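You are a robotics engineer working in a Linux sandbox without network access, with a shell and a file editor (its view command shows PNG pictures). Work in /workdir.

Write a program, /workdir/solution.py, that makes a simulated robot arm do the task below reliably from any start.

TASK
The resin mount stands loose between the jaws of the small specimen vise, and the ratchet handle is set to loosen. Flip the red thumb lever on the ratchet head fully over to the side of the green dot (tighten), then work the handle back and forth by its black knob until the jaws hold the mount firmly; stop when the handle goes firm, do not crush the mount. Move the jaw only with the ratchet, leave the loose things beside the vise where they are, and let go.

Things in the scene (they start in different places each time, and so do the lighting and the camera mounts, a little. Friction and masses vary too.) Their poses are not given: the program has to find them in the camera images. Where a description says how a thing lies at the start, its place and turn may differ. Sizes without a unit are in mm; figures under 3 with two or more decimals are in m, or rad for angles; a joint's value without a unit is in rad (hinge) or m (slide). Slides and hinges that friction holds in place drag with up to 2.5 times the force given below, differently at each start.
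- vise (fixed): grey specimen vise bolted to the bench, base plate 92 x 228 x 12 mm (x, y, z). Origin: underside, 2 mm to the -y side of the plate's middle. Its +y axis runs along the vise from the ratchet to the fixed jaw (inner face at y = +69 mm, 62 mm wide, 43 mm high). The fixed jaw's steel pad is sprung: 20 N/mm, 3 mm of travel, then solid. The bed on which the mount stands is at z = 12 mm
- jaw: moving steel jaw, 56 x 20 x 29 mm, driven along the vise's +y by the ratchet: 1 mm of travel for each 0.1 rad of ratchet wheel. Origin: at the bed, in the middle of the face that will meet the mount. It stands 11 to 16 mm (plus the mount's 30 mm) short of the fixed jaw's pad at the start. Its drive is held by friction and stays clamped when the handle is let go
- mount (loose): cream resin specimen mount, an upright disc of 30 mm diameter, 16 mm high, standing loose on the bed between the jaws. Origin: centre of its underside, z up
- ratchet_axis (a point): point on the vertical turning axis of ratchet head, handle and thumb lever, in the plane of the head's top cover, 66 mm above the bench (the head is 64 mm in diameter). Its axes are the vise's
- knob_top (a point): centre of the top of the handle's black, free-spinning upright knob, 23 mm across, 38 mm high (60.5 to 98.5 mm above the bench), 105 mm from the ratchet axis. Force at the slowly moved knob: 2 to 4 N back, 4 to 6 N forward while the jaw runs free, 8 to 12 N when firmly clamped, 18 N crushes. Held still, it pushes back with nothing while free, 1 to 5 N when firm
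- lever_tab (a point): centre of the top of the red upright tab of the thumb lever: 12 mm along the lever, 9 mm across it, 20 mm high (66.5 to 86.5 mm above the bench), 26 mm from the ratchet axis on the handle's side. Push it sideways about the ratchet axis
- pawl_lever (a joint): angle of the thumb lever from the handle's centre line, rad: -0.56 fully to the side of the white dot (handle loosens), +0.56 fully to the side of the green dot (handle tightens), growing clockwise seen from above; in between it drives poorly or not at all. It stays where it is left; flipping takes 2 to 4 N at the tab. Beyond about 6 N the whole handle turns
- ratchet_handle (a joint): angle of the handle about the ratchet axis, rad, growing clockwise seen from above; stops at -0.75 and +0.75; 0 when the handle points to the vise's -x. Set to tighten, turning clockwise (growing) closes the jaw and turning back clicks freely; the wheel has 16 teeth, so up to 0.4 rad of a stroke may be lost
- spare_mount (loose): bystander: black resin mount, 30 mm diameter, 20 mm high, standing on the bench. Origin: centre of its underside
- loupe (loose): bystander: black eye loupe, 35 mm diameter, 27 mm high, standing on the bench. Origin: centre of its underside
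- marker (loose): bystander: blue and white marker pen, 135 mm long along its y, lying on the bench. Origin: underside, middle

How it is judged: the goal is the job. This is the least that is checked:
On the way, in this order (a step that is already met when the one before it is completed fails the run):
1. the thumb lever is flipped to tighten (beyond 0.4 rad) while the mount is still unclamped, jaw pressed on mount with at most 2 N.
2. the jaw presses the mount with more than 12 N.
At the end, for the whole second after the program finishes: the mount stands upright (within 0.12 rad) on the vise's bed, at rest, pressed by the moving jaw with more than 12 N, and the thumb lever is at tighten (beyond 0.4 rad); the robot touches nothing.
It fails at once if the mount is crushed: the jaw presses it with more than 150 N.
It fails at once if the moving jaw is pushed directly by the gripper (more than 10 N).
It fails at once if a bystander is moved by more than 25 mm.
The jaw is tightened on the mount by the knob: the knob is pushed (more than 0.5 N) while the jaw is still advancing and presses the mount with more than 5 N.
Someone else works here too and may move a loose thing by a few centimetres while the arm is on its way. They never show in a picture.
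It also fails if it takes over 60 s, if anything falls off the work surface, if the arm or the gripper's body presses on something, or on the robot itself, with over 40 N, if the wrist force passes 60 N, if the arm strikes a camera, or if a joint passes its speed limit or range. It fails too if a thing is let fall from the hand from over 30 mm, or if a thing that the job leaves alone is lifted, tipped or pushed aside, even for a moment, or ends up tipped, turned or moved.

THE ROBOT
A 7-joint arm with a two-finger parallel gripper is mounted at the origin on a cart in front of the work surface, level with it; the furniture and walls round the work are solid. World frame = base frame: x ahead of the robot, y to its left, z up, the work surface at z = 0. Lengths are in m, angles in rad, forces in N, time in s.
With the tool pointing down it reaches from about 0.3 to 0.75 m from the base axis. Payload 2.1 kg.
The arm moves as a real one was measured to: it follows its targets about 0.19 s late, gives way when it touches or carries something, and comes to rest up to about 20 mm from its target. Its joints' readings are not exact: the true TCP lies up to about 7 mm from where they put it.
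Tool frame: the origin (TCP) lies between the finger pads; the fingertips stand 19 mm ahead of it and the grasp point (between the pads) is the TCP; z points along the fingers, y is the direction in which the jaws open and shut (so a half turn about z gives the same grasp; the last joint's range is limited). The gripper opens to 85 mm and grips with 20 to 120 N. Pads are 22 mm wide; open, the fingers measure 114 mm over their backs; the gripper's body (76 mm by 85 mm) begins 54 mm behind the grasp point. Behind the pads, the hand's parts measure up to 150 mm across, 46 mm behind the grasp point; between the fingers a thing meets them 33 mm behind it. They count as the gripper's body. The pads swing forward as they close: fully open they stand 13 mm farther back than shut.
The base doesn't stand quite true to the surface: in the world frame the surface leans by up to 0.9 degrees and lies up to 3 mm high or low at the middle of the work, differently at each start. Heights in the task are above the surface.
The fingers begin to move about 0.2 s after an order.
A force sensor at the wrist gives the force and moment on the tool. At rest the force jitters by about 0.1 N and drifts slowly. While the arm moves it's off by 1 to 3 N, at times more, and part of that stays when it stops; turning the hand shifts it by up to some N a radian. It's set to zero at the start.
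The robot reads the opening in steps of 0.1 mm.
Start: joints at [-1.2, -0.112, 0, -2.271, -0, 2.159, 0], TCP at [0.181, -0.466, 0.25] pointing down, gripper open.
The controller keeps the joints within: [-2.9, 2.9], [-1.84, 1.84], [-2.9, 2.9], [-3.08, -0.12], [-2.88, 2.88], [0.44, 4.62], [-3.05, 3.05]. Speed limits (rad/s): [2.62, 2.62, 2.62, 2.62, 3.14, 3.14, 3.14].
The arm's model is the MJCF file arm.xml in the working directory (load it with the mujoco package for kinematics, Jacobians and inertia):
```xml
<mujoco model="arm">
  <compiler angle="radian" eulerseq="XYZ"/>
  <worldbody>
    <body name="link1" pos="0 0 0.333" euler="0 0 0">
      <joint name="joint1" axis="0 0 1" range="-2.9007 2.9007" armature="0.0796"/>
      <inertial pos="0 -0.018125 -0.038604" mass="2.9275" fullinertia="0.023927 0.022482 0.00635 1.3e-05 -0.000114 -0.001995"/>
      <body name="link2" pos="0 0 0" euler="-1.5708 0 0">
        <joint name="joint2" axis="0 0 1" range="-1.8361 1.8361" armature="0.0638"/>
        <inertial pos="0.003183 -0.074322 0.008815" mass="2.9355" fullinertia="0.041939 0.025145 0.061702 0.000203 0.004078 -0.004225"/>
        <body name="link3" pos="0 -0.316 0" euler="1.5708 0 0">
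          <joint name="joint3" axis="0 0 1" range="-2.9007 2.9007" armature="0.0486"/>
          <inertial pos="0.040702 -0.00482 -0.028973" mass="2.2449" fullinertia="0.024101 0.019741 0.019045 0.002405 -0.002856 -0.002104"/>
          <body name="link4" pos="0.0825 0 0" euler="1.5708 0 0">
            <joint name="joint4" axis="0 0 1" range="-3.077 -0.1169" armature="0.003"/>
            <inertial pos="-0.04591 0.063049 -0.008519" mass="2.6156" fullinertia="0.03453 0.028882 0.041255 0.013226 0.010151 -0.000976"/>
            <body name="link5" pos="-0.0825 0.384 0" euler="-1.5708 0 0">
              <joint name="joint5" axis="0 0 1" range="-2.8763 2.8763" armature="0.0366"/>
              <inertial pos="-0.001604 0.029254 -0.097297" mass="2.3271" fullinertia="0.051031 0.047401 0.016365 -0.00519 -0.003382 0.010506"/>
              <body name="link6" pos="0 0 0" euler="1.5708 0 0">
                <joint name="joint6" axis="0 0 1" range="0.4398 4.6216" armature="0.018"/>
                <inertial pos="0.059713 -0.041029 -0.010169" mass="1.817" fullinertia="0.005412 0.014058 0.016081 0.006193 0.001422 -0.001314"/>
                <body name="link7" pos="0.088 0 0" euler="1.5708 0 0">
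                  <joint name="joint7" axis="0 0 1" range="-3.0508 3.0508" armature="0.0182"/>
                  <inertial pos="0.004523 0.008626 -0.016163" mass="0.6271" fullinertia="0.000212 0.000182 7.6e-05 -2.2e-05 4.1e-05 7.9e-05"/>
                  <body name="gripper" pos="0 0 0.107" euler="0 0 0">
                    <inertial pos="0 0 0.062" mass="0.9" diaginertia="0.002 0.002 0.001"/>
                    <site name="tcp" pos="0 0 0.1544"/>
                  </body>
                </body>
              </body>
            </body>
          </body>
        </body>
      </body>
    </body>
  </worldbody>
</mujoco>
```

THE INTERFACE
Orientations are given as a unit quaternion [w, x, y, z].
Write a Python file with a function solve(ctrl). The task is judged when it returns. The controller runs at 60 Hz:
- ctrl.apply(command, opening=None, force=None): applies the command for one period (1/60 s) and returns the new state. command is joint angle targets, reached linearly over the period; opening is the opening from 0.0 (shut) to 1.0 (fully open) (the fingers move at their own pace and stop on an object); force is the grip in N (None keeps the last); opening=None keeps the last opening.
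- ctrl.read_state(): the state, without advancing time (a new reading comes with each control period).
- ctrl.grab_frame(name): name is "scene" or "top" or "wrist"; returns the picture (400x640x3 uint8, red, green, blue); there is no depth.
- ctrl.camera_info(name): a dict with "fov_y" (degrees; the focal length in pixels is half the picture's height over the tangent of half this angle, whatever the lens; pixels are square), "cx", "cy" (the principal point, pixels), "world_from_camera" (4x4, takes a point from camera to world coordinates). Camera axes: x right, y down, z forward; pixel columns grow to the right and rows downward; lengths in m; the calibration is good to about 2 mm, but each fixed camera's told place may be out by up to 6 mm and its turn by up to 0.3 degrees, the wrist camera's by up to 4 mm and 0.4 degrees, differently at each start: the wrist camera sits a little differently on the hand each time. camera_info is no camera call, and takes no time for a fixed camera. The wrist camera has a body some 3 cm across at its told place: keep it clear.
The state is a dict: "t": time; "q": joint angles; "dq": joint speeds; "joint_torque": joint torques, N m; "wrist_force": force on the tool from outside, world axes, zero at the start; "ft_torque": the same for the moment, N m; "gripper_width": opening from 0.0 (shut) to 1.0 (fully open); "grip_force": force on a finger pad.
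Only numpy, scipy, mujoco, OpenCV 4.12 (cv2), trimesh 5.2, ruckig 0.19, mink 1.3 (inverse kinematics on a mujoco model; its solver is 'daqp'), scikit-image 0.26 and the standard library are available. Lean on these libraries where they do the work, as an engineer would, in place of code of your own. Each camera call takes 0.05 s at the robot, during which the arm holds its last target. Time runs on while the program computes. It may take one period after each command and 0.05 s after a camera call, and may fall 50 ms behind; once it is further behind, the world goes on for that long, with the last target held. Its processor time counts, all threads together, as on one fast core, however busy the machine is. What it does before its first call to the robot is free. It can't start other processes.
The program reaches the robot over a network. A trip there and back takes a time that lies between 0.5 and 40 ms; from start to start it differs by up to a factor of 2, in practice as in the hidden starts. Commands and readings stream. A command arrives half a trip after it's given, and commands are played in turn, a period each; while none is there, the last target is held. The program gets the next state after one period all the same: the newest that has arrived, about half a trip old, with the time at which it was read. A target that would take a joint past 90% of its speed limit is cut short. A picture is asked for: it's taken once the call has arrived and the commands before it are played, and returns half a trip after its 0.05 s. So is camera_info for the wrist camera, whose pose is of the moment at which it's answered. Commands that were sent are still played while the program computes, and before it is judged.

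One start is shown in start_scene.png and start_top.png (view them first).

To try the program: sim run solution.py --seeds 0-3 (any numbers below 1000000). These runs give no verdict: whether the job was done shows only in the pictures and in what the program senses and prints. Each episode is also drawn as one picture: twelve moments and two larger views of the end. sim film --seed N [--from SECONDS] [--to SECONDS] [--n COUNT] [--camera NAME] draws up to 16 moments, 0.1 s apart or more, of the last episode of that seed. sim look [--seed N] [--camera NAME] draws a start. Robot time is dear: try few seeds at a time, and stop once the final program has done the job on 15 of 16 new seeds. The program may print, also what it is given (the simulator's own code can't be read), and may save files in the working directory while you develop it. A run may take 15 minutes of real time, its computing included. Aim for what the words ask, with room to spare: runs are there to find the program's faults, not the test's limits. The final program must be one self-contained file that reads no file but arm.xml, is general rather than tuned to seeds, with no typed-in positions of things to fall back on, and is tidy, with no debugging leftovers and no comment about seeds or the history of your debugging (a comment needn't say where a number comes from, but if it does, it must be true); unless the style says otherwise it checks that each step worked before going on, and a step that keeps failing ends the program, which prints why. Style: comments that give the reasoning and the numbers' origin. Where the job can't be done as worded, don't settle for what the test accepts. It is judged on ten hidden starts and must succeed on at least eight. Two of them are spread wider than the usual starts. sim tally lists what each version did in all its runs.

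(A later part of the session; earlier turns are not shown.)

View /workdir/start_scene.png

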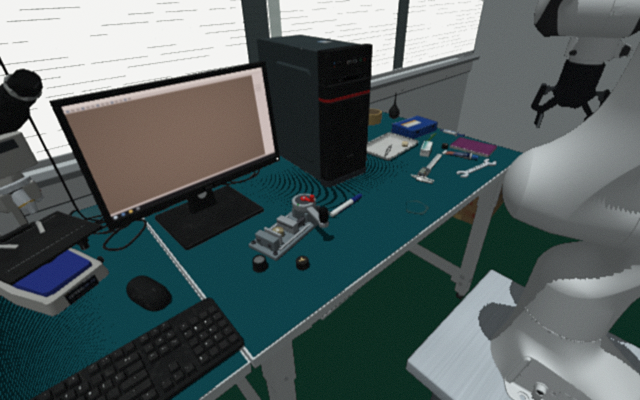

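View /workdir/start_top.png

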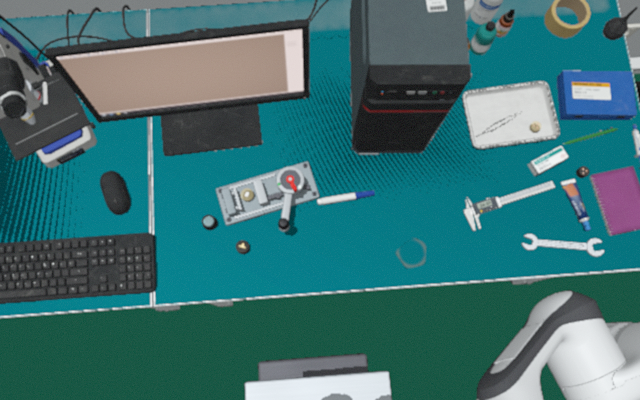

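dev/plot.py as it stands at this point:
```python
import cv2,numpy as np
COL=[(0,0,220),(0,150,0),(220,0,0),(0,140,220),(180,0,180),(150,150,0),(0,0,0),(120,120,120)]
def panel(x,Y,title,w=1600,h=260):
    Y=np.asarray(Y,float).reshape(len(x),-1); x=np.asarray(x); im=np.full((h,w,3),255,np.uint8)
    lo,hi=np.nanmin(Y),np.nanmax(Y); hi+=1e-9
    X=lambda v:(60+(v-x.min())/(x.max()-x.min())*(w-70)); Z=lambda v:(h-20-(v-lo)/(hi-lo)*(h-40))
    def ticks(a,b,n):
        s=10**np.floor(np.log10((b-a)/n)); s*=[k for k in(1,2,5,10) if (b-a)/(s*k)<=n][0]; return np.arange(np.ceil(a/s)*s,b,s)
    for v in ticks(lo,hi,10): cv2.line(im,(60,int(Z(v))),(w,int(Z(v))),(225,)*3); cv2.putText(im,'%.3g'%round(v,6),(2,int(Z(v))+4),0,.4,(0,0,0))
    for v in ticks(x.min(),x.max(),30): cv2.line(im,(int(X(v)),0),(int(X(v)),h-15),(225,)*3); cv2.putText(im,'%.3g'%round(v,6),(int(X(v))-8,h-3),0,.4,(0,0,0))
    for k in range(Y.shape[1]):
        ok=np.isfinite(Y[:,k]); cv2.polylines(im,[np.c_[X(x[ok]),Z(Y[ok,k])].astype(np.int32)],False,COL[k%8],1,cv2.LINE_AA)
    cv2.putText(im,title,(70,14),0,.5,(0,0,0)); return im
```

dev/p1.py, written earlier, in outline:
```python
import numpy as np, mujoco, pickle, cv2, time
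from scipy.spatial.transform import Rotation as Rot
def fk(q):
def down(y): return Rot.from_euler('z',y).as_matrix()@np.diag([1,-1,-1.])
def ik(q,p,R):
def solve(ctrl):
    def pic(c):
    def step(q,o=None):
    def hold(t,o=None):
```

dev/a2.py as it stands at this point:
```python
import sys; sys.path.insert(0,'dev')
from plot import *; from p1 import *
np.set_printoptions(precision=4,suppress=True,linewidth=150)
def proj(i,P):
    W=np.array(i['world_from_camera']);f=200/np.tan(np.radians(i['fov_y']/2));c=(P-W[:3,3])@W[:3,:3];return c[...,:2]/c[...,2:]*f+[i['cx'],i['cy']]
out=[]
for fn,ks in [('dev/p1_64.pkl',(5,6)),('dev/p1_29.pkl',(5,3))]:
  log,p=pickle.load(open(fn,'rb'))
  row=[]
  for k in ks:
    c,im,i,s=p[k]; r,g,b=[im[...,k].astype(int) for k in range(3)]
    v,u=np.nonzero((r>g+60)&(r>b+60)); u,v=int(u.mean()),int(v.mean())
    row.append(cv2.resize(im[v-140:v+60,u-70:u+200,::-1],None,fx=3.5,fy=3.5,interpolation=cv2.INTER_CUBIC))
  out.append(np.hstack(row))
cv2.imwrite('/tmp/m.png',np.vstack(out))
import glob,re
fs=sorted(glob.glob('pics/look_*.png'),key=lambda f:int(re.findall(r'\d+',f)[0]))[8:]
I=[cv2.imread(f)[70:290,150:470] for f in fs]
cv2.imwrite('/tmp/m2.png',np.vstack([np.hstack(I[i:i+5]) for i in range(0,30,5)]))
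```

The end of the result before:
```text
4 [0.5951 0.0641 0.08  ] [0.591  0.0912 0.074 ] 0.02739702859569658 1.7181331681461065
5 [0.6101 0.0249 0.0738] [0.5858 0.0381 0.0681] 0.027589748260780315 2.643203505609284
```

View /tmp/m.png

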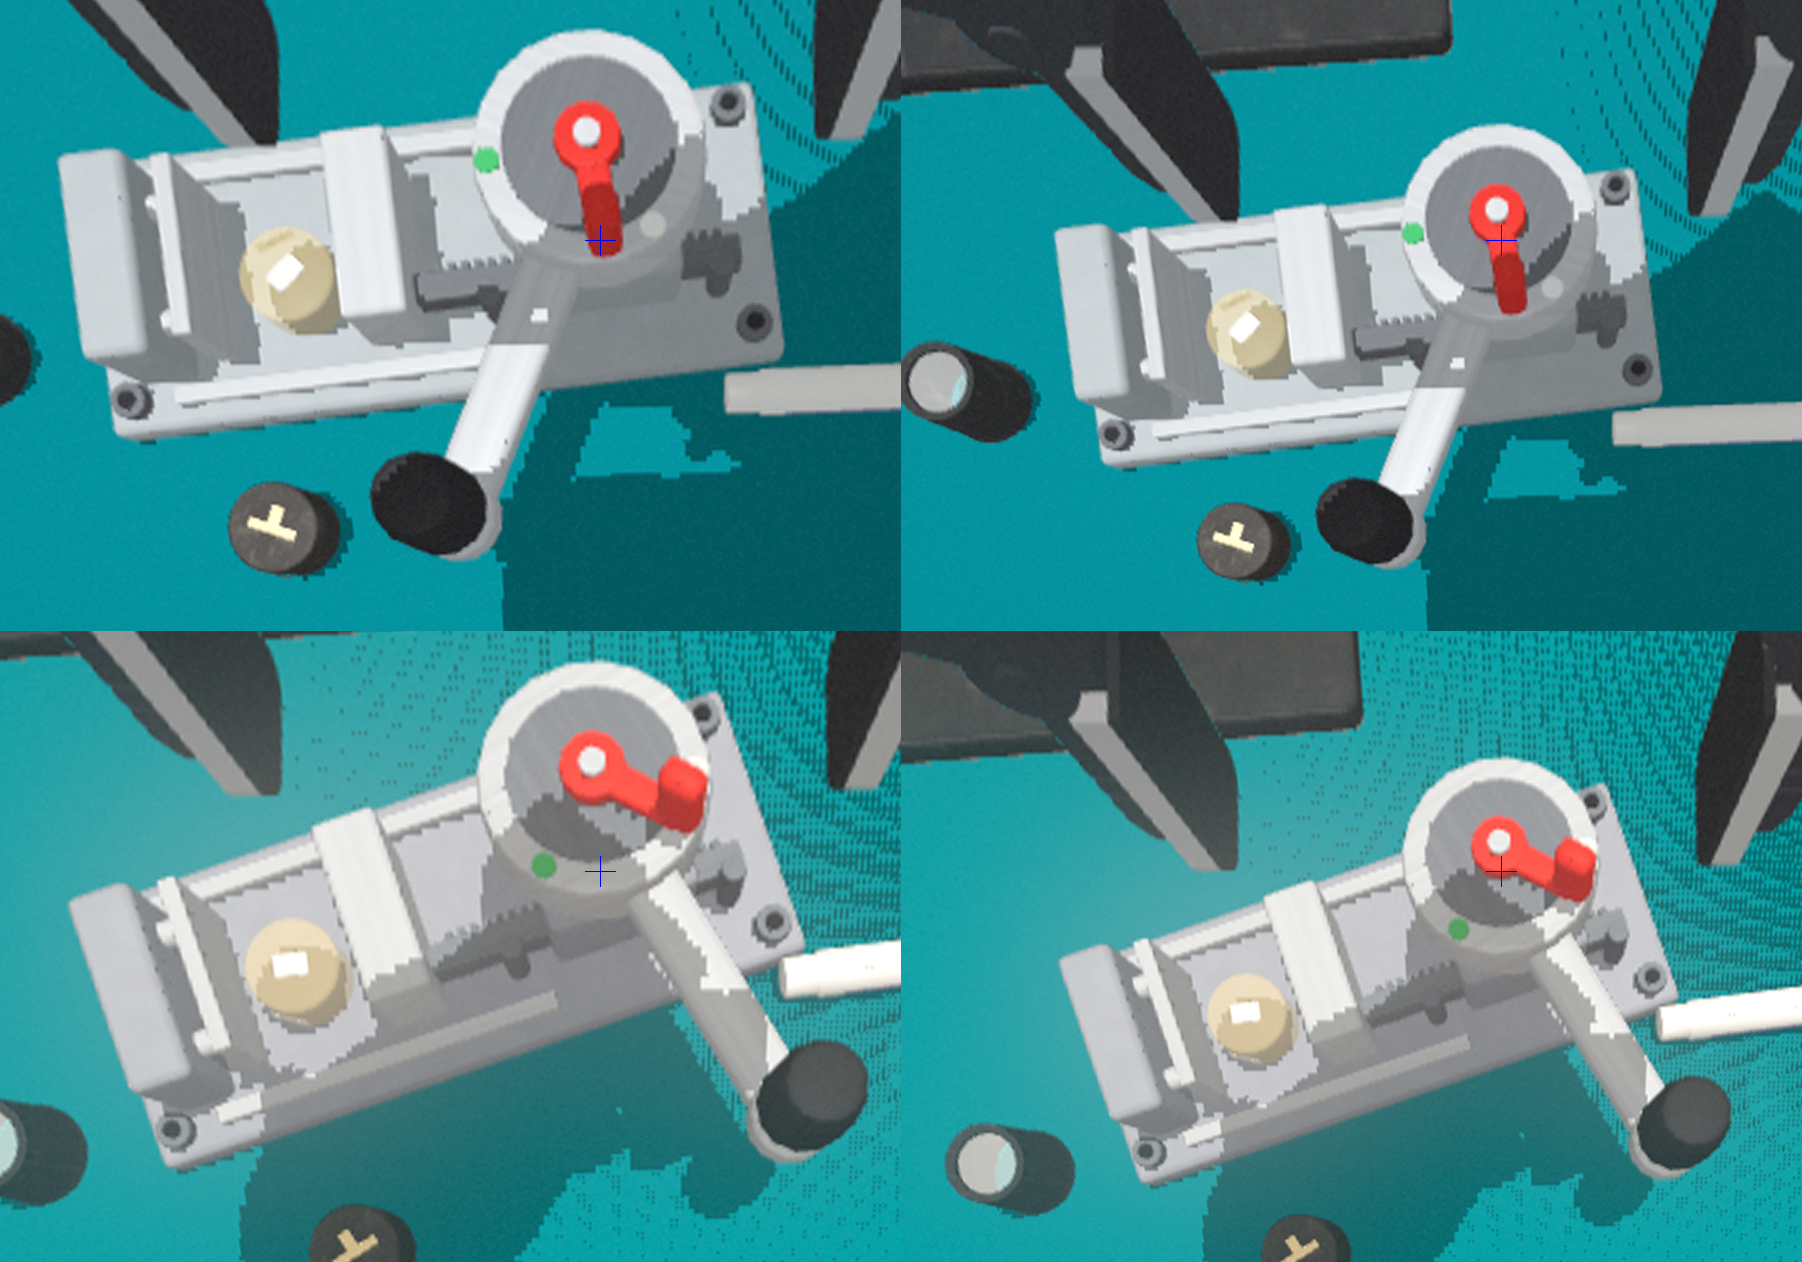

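```bash
cd /workdir; cat > dev/a4.py <<'E'
import sys; sys.path.insert(0,'dev')
from plot import *; from p1 import *
np.set_printoptions(precision=3,suppress=True,linewidth=150)
for fn in ['dev/p1_64.pkl','dev/p1_29.pkl']:
  log,p=pickle.load(open(fn,'rb'))
  t=np.array([s['t'] for _,s in log]); qc=np.array([q for q,_ in log]); q=np.array([s['q'] for _,s in log]); dq=np.array([s['dq'] for _,s in log])
  for j in (0,1,3,5,6):
    k=(abs(dq[:,j])>.015)&(t>3)
    A=np.c_[dq[k,j],np.sign(dq[k,j]),np.ones(k.sum())]; x=np.linalg.lstsq(A,(qc-q)[k,j],rcond=None)[0]; print(j+1,x,np.std(A@x-(qc-q)[k,j]).round(4))
  print()
E
python dev/a4.py; python -c "
import mink,inspect;print(inspect.signature(mink.solve_ik),inspect.signature(mink.FrameTask.__init__))"
```

```text
1 [ 0.167  0.012 -0.003] 0.0047
2 [ 0.164  0.028 -0.013] 0.0129
4 [ 0.23   0.026 -0.006] 0.0078
6 [0.155 0.008 0.008] 0.0115
7 [ 0.195  0.024 -0.002] 0.0029

1 [ 0.166  0.012 -0.003] 0.0049
2 [ 0.156  0.03  -0.012] 0.0134
4 [ 0.246  0.024 -0.006] 0.0081
6 [0.156 0.007 0.007] 0.0115
7 [ 0.193  0.024 -0.002] 0.003

(configuration: mink.configuration.Configuration, tasks: Sequence[mink.tasks.task.BaseTask], dt: float, solver: str, damping: float = 1e-12, safety_break: bool = False, limits: Optional[Sequence[mink.limits.limit.Limit]] = None, constraints: Optional[Sequence[mink.tasks.task.Task]] = None, **kwargs) -> numpy.ndarray (self, frame_name: 'str | int', frame_type: 'str', position_cost: 'npt.ArrayLike', orientation_cost: 'npt.ArrayLike', gain: 'float' = 1.0, lm_damping: 'float' = 0.0)
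```

```bash
cd /workdir; cat > solution.py <<'E'
"""Clamp a resin mount in a ratchet vise.

1. The top camera finds the vise; the wrist camera finds axis, handle and lever.
2. A light touch on the lever's tab gives the bench height in the arm's own readings.
3. One finger pad pushes the lever over, and a second picture checks it.
4. The hand grips the knob and strokes the handle until the force at the knob has
   risen by what the sprung pad takes. It then unloads, lets go and checks that rise.

Units: m, rad, N, s. A "bearing" is a direction about the ratchet axis, measured from
the world's -x and growing clockwise from above, like the handle's own angle.
"""
from collections import deque

import cv2
import mink
import mujoco
import numpy as np
from ruckig import InputParameter, Ruckig, Synchronization, Trajectory
from scipy import ndimage
from scipy.spatial.transform import Rotation

DT = 1 / 60
UP = np.array([0.0, 0.0, 1.0])

# Sizes from the task's description.
FINGERTIP = 0.019                   # ahead of the TCP, fingers shut
FULL_OPENING = 0.085
HEAD_Z, BED_Z = 0.066, 0.012
PLATE_WIDTH, PLATE_LENGTH = 0.092, 0.228
TAB_RADIUS, TAB_LENGTH, TAB_WIDTH = 0.026, 0.012, 0.009
TAB_BOTTOM, TAB_TOP = 0.0665, 0.0865
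LEVER_STOP = 0.56
KNOB_RADIUS, KNOB_WIDTH, KNOB_BOTTOM, KNOB_TOP = 0.105, 0.023, 0.0605, 0.0985

# Sizes the description leaves out, measured in triangulated wrist pictures.
AXIS_FROM_END = 0.057               # the axis lies on the plate's centre line
CAP_Z = 0.072                       # white cap in the middle of the lever's hub
DOT_RADIUS, DOT_ANGLE = 0.0275, 1.05    # green dot, clockwise from the handle

# Strokes end 0.15 rad (16 mm at the knob) short of the stops at +-0.75, so that a
# stop is never mistaken for a clamped mount.
STROKE_END = 0.60
# The jaw moves 10 mm/rad and the knob 105 mm/rad, so the mount gets 10.5 times the
# knob force in excess of friction. A rise of 4.5 N is 47 N on the mount: four times
# the 12 N needed, a third of the 150 N that crush, and still on the pad's spring (60 N).
FIRM_RISE = 4.5


class Failure(Exception):
    """A step did not work; the message says why."""


def outward(bearing):
    return np.array([-np.cos(bearing), np.sin(bearing), 0.0])


def clockwise(bearing):
    return np.array([np.sin(bearing), np.cos(bearing), 0.0])


def bearing_of(vector):
    return np.arctan2(vector[1], -vector[0])


def wrap(angle):
    return (angle + np.pi) % (2 * np.pi) - np.pi


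def place(origin, bearing, local):
    """World position of points given as (outward, clockwise, up) from origin."""
    return origin + np.asarray(local) @ np.array([outward(bearing), clockwise(bearing), UP])


def grid(*ranges):
    return np.stack(np.meshgrid(*ranges), axis=-1).reshape(-1, 3)


# ---------------------------------------------------------------------------- vision

class View:
    """One picture with its camera model."""

    def __init__(self, ctrl, name):
        image = ctrl.grab_frame(name)
        info = ctrl.camera_info(name)
        self.r, self.g, self.b = cv2.split(image.astype(np.float32))
        self.focal = image.shape[0] / 2 / np.tan(np.radians(info["fov_y"]) / 2)
        self.centre = np.array([info["cx"], info["cy"]])
        pose = np.asarray(info["world_from_camera"])
        self.turn, self.eye = pose[:3, :3], pose[:3, 3]
        # Colour ratios hold in the arm's hard shadows, where plain levels do not.
        self.red = (self.r > 1.6 * np.maximum(self.g, self.b)) & (self.r > 60)

    def point(self, pixel, height):
        """Where the pixel's ray meets the level plane at this height."""
        ray = self.turn @ np.append((pixel - self.centre) / self.focal, 1.0)
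        return self.eye + ray * (height - self.eye[2]) / ray[2]

    def share(self, mask, points):
        """Mean of the mask at the points' pixels (points run along the last but one axis)."""
        local = (points - self.eye) @ self.turn
        pixels = self.focal * local[..., :2] / local[..., 2:] + self.centre
        return ndimage.map_coordinates(mask, [pixels[..., 1], pixels[..., 0]],
                                       output=float, order=1).mean(axis=-1)


def blobs(mask, min_area):
    """Centre pixels of the mask's patches, largest first."""
    _, _, stats, centres = cv2.connectedComponentsWithStats(mask.astype(np.uint8))
    areas = stats[1:, cv2.CC_STAT_AREA]
    return [centres[1 + i] for i in np.argsort(-areas) if areas[i] >= min_area]


def peak(angles, scores):
    """Middle and height of the highest peak; a silhouette fit has a flat top."""
    best = np.argmax(scores)
    top = (scores > scores[best] - 0.03) & (abs(angles - angles[best]) < 0.2)
    return angles[top].mean(), scores[best]


def find_vise(view):
    """Foot of the ratchet axis and the bearing of handle angle 0, from the top camera.

    Other things on the bench are red too, so each red patch is tried as the lever:
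    the right one has a grey plate of the right size under it and teal bench around that.
    """
    grey = ((view.r > 0.7 * view.g) & (view.r > 45)).astype(np.float32)
    half, near, far = PLATE_WIDTH / 2, -AXIS_FROM_END, PLATE_LENGTH - AXIS_FROM_END

    def outline(margin):
        w, a, b = half + margin, near - margin, far + margin
        return np.vstack([grid([-w, w], np.linspace(a, b, 24), [BED_Z]),
                          grid(np.linspace(-w, w, 8), [a, b], [BED_Z])])

    def fit(foot, bearings):
        inside, outside = (view.share(grey, np.array([place(foot, b, ring) for b in bearings]))
                           for ring in rings)
        return peak(bearings, inside - outside)

    rings = outline(-0.006), outline(0.008)     # 3 pixels either side of the plate's edge
    fits = []
    for pixel in blobs(view.red & (view.r > 120), min_area=20)[:6]:
        lever = view.point(pixel, CAP_Z) * [1, 1, 0]
        rough, _ = fit(lever, np.arange(-np.pi, np.pi, 0.06))
        # The lever's centre of area lies up to about 10 mm from the axis.
        steps = np.linspace(-0.012, 0.012, 7)
        for foot in lever + grid(steps, steps, [0.0]):
            bearing, score = fit(foot, rough + np.linspace(-0.16, 0.16, 17))
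            fits.append((score, *foot, bearing))
        if max(fits)[0] > 0.75:
            break
    if not fits or max(fits)[0] < 0.6:
        return None
    fits = np.array(fits)
    best = fits[fits[:, 0] > fits[:, 0].max() - 0.03].mean(axis=0)
    return best[1:4], wrap(best[4])


class Ratchet:
    """Foot of the axis, handle bearing and lever angle, as seen in one wrist picture."""

    def __init__(self, view, near):
        """near: the expected foot of the axis; its z is taken as the bench height."""
        def nearest(mask, height, miss, limit, what):
            points = [view.point(p, near[2] + height) - height * UP for p in blobs(mask, 12)]
            points = [p for p in points if miss(p) < limit]
            if not points:
                raise Failure(f"the wrist camera does not see the {what}")
            return min(points, key=miss)

        cap = ndimage.binary_fill_holes(view.red) & ~view.red
        self.foot = nearest(cap, CAP_Z, lambda p: np.linalg.norm(p - near), 0.035, "lever's hub")
        green = (view.g > 1.2 * view.r) & (view.g > 1.2 * view.b) & (view.g > 50)
        dot = nearest(green, HEAD_Z, lambda p: abs(np.linalg.norm(p - self.foot) - DOT_RADIUS),
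                      0.004, "green dot")
        self.handle = wrap(bearing_of(dot - self.foot) - DOT_ANGLE)

        # The dot gives the handle's bearing; the black knob must be where that puts it.
        dark = (np.maximum(view.g, view.r) < 110) & (view.r > 0.6 * view.g)
        core = np.linspace(-0.005, 0.005, 3)
        knob = grid(KNOB_RADIUS + core, core, (KNOB_BOTTOM + KNOB_TOP) / 2 + core)
        if view.share(dark.astype(np.float32), place(self.foot, self.handle, knob)) < 0.6:
            raise Failure("the wrist camera does not see the knob at the handle's end")

        # The lever's angle is the one that lays a model of the tab over the most red.
        tab = grid(TAB_RADIUS + np.linspace(-0.5, 0.5, 5) * TAB_LENGTH,
                   np.linspace(-0.5, 0.5, 7) * TAB_WIDTH, np.linspace(TAB_BOTTOM, TAB_TOP, 5))
        angles = np.arange(-0.9, 0.9, 0.01)
        models = np.array([place(self.foot, self.handle + a, tab) for a in angles])
        self.lever, score = peak(angles, view.share(view.red.astype(np.float32), models))
        if score < 0.6:
            raise Failure("the wrist camera does not see the lever's tab")


# ------------------------------------------------------------------------------- arm

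class Arm:
    """Position servo for the downward-pointing hand, with force-led directions.

    The arm is soft and stops some 5 mm short of its target, so a trim on the command
    integrates the difference between the wanted and the read pose.
    """

    LAG = 12            # periods: the arm follows 0.19 s late
    GAIN = 3.0          # 1/s: with that lag this leaves about 55 degrees of phase margin
    COMPLIANCE = 0.001  # m/N: turns a force error into a position error for the trim
    # About 70 % of each joint's friction dead band, as fitted to free moves (rad).
    DEAD_BAND = np.array([0.008, 0.014, 0.0, 0.016, 0.0, 0.008, 0.017])
    MAX_FORCE = 28.0    # more than any step needs, well under the 40 and 60 N limits

    def __init__(self, ctrl):
        self.ctrl = ctrl
        self.model = mujoco.MjModel.from_xml_path("arm.xml")
        self.measured = mink.Configuration(self.model)
        self.wanted = mink.Configuration(self.model)
        self.hand_task = mink.FrameTask("tcp", "site", position_cost=1.0, orientation_cost=0.5)
        # The spare degree of freedom keeps the elbow upright (joint 3 at zero).
        self.elbow_task = mink.PostureTask(self.model, cost=[0, 0, 0.05, 0, 0, 0, 0])
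        self.elbow_task.set_target(np.zeros(7))
        self.limits = [mink.ConfigurationLimit(self.model)]

        self.forces = deque(maxlen=60)
        self.force_zero = np.zeros(3)
        self._read(ctrl.read_state())
        self.wanted.update(self.measured.q)
        self.goal = self.position.copy()
        self.bearing = bearing_of(-self.turn.as_matrix()[:, 0])
        self.history = deque([(self.goal, self.bearing)], maxlen=self.LAG)
        self.trim, self.turn_trim = np.zeros(3), np.zeros(3)
        self.friction = np.zeros(7)
        self.opening = 1.0

    @staticmethod
    def _hand_turn(bearing):
        """Fingers down, opening along clockwise(bearing), camera toward outward(bearing)."""
        return Rotation.from_euler("xz", [np.pi, -bearing])

    def _read(self, state):
        self.state = state
        self.measured.update(np.asarray(state["q"]))
        pose = self.measured.get_transform_frame_to_world("tcp", "site")
        self.position = pose.translation()
        self.turn = Rotation.from_matrix(pose.rotation().as_matrix())
        self.forces.append(np.asarray(state["wrist_force"]))

    @property
    def width(self):
        return self.state["gripper_width"] * FULL_OPENING

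    def push(self, periods=6):
        """Force of the hand on the world, averaged over the last periods."""
        return self.force_zero - np.mean(list(self.forces)[-periods:], axis=0)

    def tare(self):
        """Zero the force with the hand still and free: every turn of the hand shifts it."""
        self.wait(0.3)
        self.force_zero = np.mean(list(self.forces)[-15:], axis=0)

    def step(self, goal=None, bearing=None, soft=()):
        """One period. Along the unit vectors in soft the hand seeks zero force."""
        self.goal = self.goal if goal is None else goal
        self.bearing = self.bearing if bearing is None else bearing
        due, due_bearing = self.history[0]
        self.history.append((self.goal, self.bearing))
        error = due - self.position
        for direction in soft:
            error += direction * (-self.COMPLIANCE * self.push(3) - error) @ direction[:, None] \
                if False else direction * ((-self.COMPLIANCE * self.push(3) - error) @ direction)
        turn_error = (self._hand_turn(due_bearing) * self.turn.inv()).as_rotvec()
        # Clipped, so that the larger errors of fast moves do not wind the trim up.
        self.trim += self.GAIN * DT * np.clip(error, -0.005, 0.005)
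        self.turn_trim += self.GAIN * DT * np.clip(turn_error, -0.015, 0.015)
        if np.linalg.norm(self.trim) > 0.06:
            raise Failure("the arm does not follow its path")

        turn = Rotation.from_rotvec(self.turn_trim) * self._hand_turn(self.bearing)
        self.hand_task.set_target(mink.SE3.from_rotation_and_translation(
            mink.SO3.from_matrix(turn.as_matrix()), self.goal + self.trim))
        speed = mink.solve_ik(self.wanted, [self.hand_task, self.elbow_task], DT, "daqp",
                              damping=1e-6, limits=self.limits)
        self.wanted.integrate_inplace(speed, DT)
        # The friction offset changes sides over the first 0.012 rad after a reversal.
        self.friction = np.clip(self.friction + speed * DT / 0.006, -1, 1)
        command = self.wanted.q + self.friction * self.DEAD_BAND
        self._read(self.ctrl.apply(command, opening=self.opening, force=40.0))
        if np.linalg.norm(self.push(3)) > self.MAX_FORCE:
            raise Failure("the hand met an unexpected force")

    def wait(self, seconds, soft=()):
        for _ in range(round(seconds / DT)):
            self.step(soft=soft)

    def halt(self):
        """Make the place the hand has reached its goal, without a jump in the command."""
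        self.trim += self.goal - self.position
        self.goal = self.position.copy()
        self.history = deque([(self.goal, self.bearing)], maxlen=self.LAG)

    def move(self, goal, bearing=None, speed=0.15, settle=0.0015):
        """Straight move; then wait, for up to a second, to be within settle of the goal."""
        plan = InputParameter(4)
        plan.current_position = [*self.goal, self.bearing]
        plan.target_position = [*goal, self.bearing if bearing is None else bearing]
        plan.max_velocity = [speed] * 3 + [1.0]
        plan.max_acceleration = [0.6] * 3 + [2.5]
        plan.max_jerk = [4.0] * 3 + [15.0]
        plan.synchronization = Synchronization.Phase
        path = Trajectory(4)
        Ruckig(4).calculate(plan, path)
        for t in np.arange(DT, path.duration + DT, DT):
            pose = path.at_time(min(t, path.duration))[0]
            self.step(np.array(pose[:3]), pose[3])
        self.wait(self.LAG * DT)
        for _ in range(60):
            if np.linalg.norm(self.position - self.goal) < settle:
                break
            self.step()

    def set_opening(self, width):
        self.opening = width / FULL_OPENING

    def await_fingers(self, soft=()):
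        """Wait until the fingers have started (0.2 s after an order) and stopped again."""
        self.wait(0.25, soft)
        for _ in range(15):
            before = self.width
            self.wait(0.1, soft)
            if abs(self.width - before) < 0.0003:
                return

    def rise(self, height):
        self.halt()
        self.move(np.append(self.goal[:2], max(height, self.goal[2])), settle=0.005)


# ------------------------------------------------------------------------------ steps

CLEAR_Z = 0.145     # TCP height at which the fingertips pass 27 mm over the knob


def look(arm, foot, bearing):
    """Photograph the ratchet through the open fingers; returns the view and its reading.

    The camera sits 83 mm behind the TCP, so from 30 mm out it is about over the knob.
    The shift to the green side keeps the flipped tab from hiding the dot.
    """
    arm.set_opening(FULL_OPENING)
    for out, side, height in ((0.03, 0.02, 0.16), (0.02, 0.035, 0.19), (0.04, 0.005, 0.19)):
        arm.move(place(foot, bearing, [out, side, height]), bearing, speed=0.3, settle=0.004)
        arm.wait(0.25)
        view = View(arm.ctrl, "wrist")
        try:
            return view, Ratchet(view, foot)
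        except Failure as failure:
            reason = failure
    raise reason


def touch_bench_height(arm, ratchet):
    """Bench height in the arm's readings, from touching the tab's top with shut fingers.

    Arm and bench together may be 10 mm out, too much for a tab 20 mm high.
    """
    touch = place(ratchet.foot, ratchet.handle + ratchet.lever, [TAB_RADIUS, 0, TAB_TOP + FINGERTIP])
    arm.set_opening(0.0)
    arm.move(touch + 0.02 * UP, ratchet.handle)
    arm.await_fingers()
    arm.tare()
    while arm.push(3)[2] > -3.0:
        if arm.position[2] < touch[2] - 0.013:
            raise Failure("the fingertips did not find the lever's tab")
        arm.step(arm.goal - 0.014 * DT * UP)
    height = arm.position[2] - TAB_TOP - FINGERTIP
    arm.rise(arm.position[2] + 0.012)
    return height


def flip_lever(arm, ratchet):
    """Push the tab over with the flat inner face of one pad; the other pad runs clear."""
    opening = 0.040
    foot, handle = ratchet.foot, ratchet.handle
    across, along = clockwise(handle), outward(handle)
    outer, inner = TAB_RADIUS + TAB_LENGTH / 2, TAB_RADIUS - TAB_LENGTH / 2

    def meets(angle):
        """Sideways place at which the pad's face touches the tab at this lever angle."""
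        return min(inner * np.sin(angle), outer * np.sin(angle)) - TAB_WIDTH / 2 * np.cos(angle)

    def tcp(face, height):
        # Up to the centre line the pad bears on the tab's outer corner. It follows that
        # corner's arc, because a rubber pad that had to slide over it could jam it.
        corner = np.sqrt(outer ** 2 - np.clip(face, meets(-LEVER_STOP), 0) ** 2)
        return place(foot, handle, [corner - 0.004, face + opening / 2, height])

    # Tips 12 mm below the tab's top; at this opening they stand about 3 mm back.
    height = TAB_TOP - 0.012 + FINGERTIP - 0.003
    face = meets(ratchet.lever) - 0.011
    arm.set_opening(opening)
    arm.move(tcp(face, arm.goal[2] - foot[2]), handle)
    arm.await_fingers()
    arm.move(tcp(face, height), speed=0.05)
    arm.tare()

    end = meets(LEVER_STOP)
    while True:
        face += 0.015 * DT
        arm.step(tcp(face, height), soft=[along])
        reached = (arm.position - foot) @ across - opening / 2
        force = arm.push() @ across
        if reached > end + 0.006 or force > 14:
            break
    arm.halt()
    arm.move(arm.goal - 0.008 * across, settle=0.003)
    arm.rise(foot[2] + CLEAR_Z - 0.015)


class Handle:
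    """The handle, worked by its knob. The knob spins freely, so the hand need not turn,
    and the force sensor keeps its zero."""

    def __init__(self, arm, ratchet, zero_bearing):
        """Grip the knob."""
        self.arm, self.zero_bearing = arm, zero_bearing
        # With the TCP 9 mm under the knob's top the tips stay 10 mm above the handle's bar.
        grip = place(ratchet.foot, ratchet.handle, [KNOB_RADIUS, 0, KNOB_TOP - 0.009])
        arm.set_opening(0.055)
        arm.move(np.append(grip[:2], ratchet.foot[2] + CLEAR_Z), zero_bearing, settle=0.003)
        arm.move(grip, speed=0.07)
        arm.tare()
        arm.set_opening(0.0)
        # Yield sideways, so that the hand centres on the knob instead of dragging it.
        arm.await_fingers(soft=[clockwise(zero_bearing)])
        arm.wait(0.2, soft=[clockwise(zero_bearing)])
        arm.halt()
        self.check_grip()
        # Hanging the circle on the gripped knob cancels the camera's and the arm's offsets.
        self.centre = arm.position - KNOB_RADIUS * outward(ratchet.handle)

    def check_grip(self):
        if abs(self.arm.width - KNOB_WIDTH) > 0.005:
            raise Failure(f"the knob is not in the grip (opening {self.arm.width * 1e3:.1f} mm)")

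    @property
    def bearing(self):
        return bearing_of(self.arm.position - self.centre)

    @property
    def angle(self):
        return wrap(self.bearing - self.zero_bearing)

    def force(self, periods=12):
        """Push on the knob in the tightening direction."""
        return self.arm.push(periods) @ clockwise(self.bearing)

    def turn(self, speed):
        """One period along the circle at this knob speed, yielding along the handle."""
        arm = self.arm
        along = outward(self.bearing)
        swing = Rotation.from_rotvec(-UP * speed * DT / KNOB_RADIUS)
        arm.step(self.centre + swing.apply(arm.goal - self.centre), soft=[along])
        self.check_grip()

    def stroke(self, end, speed):
        """Turn toward the angle end, yielding the angle reached after each period.
        speed() is the knob speed wanted."""
        self.arm.halt()
        sign = np.sign(end - self.angle)
        now = 0.0
        while True:
            left = sign * wrap(self.zero_bearing + end - bearing_of(self.arm.goal - self.centre))
            if left < 0.003:
                break
            now = min(now + 0.2 * DT, speed(), np.sqrt(2 * 0.2 * left * KNOB_RADIUS))
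            self.turn(sign * now)
            yield self.angle
        for _ in range(self.arm.LAG):
            self.turn(0.0)
            yield self.angle

    def release(self):
        """Take the load off first: the soft arm would otherwise spring forward."""
        arm = self.arm
        arm.halt()
        level = [outward(self.bearing), clockwise(self.bearing)]
        for _ in range(120):
            arm.step(soft=level)
            if self.force(4) < 1.5:
                break
        arm.halt()
        arm.set_opening(0.055)
        arm.await_fingers()


def tighten(handle):
    """Stroke until the handle goes firm; returns the free-running and the final force."""
    free = None
    for _ in range(5):
        for _ in handle.stroke(-STROKE_END, lambda: 0.07):
            pass
        start, samples = handle.angle, []

        def speed():
            return 0.018 if free is not None and handle.force() > free + 1.5 else 0.035

        for angle in handle.stroke(STROKE_END, speed):
            if free is None:
                # The pawl catches within 0.4 rad and the jaw needs 1.1 rad to reach the
                # mount: in between, the first stroke shows this vise's own friction.
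                if angle - start > 0.5:
                    samples.append(handle.force(1))
                if angle - start > 0.9:
                    free = np.median(samples)
            elif handle.force() > free + FIRM_RISE:
                return free, handle.force()
        if free is None:
            raise Failure("the handle does not run through its stroke")
    raise Failure("the handle did not go firm in five strokes")


def clamp_mount(arm):
    for _ in range(3):
        vise = find_vise(View(arm.ctrl, "top"))
        if vise is not None:
            break
    else:
        raise Failure("the top camera does not see the vise")
    foot, zero_bearing = vise

    view, ratchet = look(arm, foot, zero_bearing)
    foot = np.append(ratchet.foot[:2], touch_bench_height(arm, ratchet))
    ratchet = Ratchet(view, foot)
    print(f"vise {vise}; foot {ratchet.foot}, handle {ratchet.handle - zero_bearing:.2f}, lever {ratchet.lever:.2f}")

    for _ in range(3):
        flip_lever(arm, ratchet)
        _, ratchet = look(arm, ratchet.foot, zero_bearing)
        print(f"lever at {ratchet.lever:.2f} rad, handle at {ratchet.handle - zero_bearing:.2f} rad")
        if ratchet.lever > LEVER_STOP - 0.07:
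            break
    else:
        raise Failure("the lever does not stay at tighten")

    handle = Handle(arm, ratchet, zero_bearing)
    free, firm = tighten(handle)
    print(f"free {free:.1f} firm {firm:.1f} at {handle.angle:.2f}")
    handle.release()
    print("zero", arm.push(12))
    arm.rise(foot[2] + CLEAR_Z)
    _, ratchet = look(arm, ratchet.foot, zero_bearing)
    print(f"lever at {ratchet.lever:.2f} rad, handle at {ratchet.handle - zero_bearing:.2f} rad")


def solve(ctrl):
    arm = Arm(ctrl)
    try:
        clamp_mount(arm)
    except Failure as failure:
        print(f"Stopped: {failure}.")
E
python - <<'E'
s=open('/workdir/solution.py').read()
a=s.index("            error += direction * (-self.COMP"); b=s.index("        turn_error =")
s=s[:a]+"            error += direction * ((-self.COMPLIANCE * self.push(3) - error) @ direction)\n"+s[b:]
open('/workdir/solution.py','w').write(s)
E
cat > dev/tv.py <<'E'
import sys,glob,re,pickle,time; sys.path.insert(0,'.')
from solution import *
np.set_printoptions(precision=4,suppress=True)
class C:
    def __init__(s,im,i): s.im,s.i=im,i
    def grab_frame(s,n): return s.im
    def camera_info(s,n): return s.i
for fn in ['dev/p1_64.pkl','dev/p1_29.pkl']:
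    log,p=pickle.load(open(fn,'rb')); t=time.time(); v=find_vise(View(C(*p[0][1:3]),'')); print(v,time.time()-t)
    for c,im,i,s in p:
        if c=='wrist':
            try: t=time.time(); r=Ratchet(View(C(im,i),''),v[0]); print('  ',r.foot,round(r.handle,3),round(r.lever,3),round(time.time()-t,3))
            except Failure as e: print('  ',e)
fs=sorted(glob.glob('pics/look_*.png'),key=lambda f:int(re.findall(r'\d+',f)[0])); out=[]
for f in fs[8:38]:
    im=cv2.imread(f); V=View(C(im[...,::-1],p[0][2]),''); v=find_vise(V)
    if v is None: print(f,'none')
    else:
        P=place(v[0],v[1],[[-.046,-.057,.012],[.046,-.057,.012],[.046,.171,.012],[-.046,.171,.012]]); l=(P-V.eye)@V.turn; px=V.focal*l[:,:2]/l[:,2:]+V.centre
        cv2.polylines(im,[(px*16).astype(np.int32)],True,(0,255,255),1,cv2.LINE_AA,4)
    out.append(im[70:290,150:470])
cv2.imwrite('/tmp/m2.png',np.vstack([np.hstack(out[i:i+5]) for i in range(0,30,5)]))
E
python dev/tv.py
```

View /tmp/m2.png

```text
(array([0.5951, 0.067 , 0.    ]), np.float64(-0.10159265358979042)) 0.08843469619750977
   [0.5997 0.0631 0.    ] 0.378 -0.54 0.037
   [0.6001 0.0649 0.    ] 0.371 -0.545 0.044
   the wrist camera does not see the lever's hub
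   [0.5982 0.0661 0.    ] 0.37 -0.565 0.04
   the wrist camera does not see the lever's hub
   [0.6017 0.0664 0.    ] 0.362 -0.535 0.045
(array([0.5984, 0.0372, 0.    ]), np.float64(-0.3087355107326477)) 0.0682981014251709
   [ 0.6112  0.0237 -0.    ] -0.554 -0.485 0.041
   [0.6111 0.025  0.    ] -0.551 -0.495 0.035
   [0.613  0.0246 0.    ] -0.555 -0.53 0.035
   [0.6092 0.0251 0.    ] -0.546 -0.505 0.042
   the wrist camera does not see the lever's hub
   [0.6115 0.0262 0.    ] -0.548 -0.49 0.046
```

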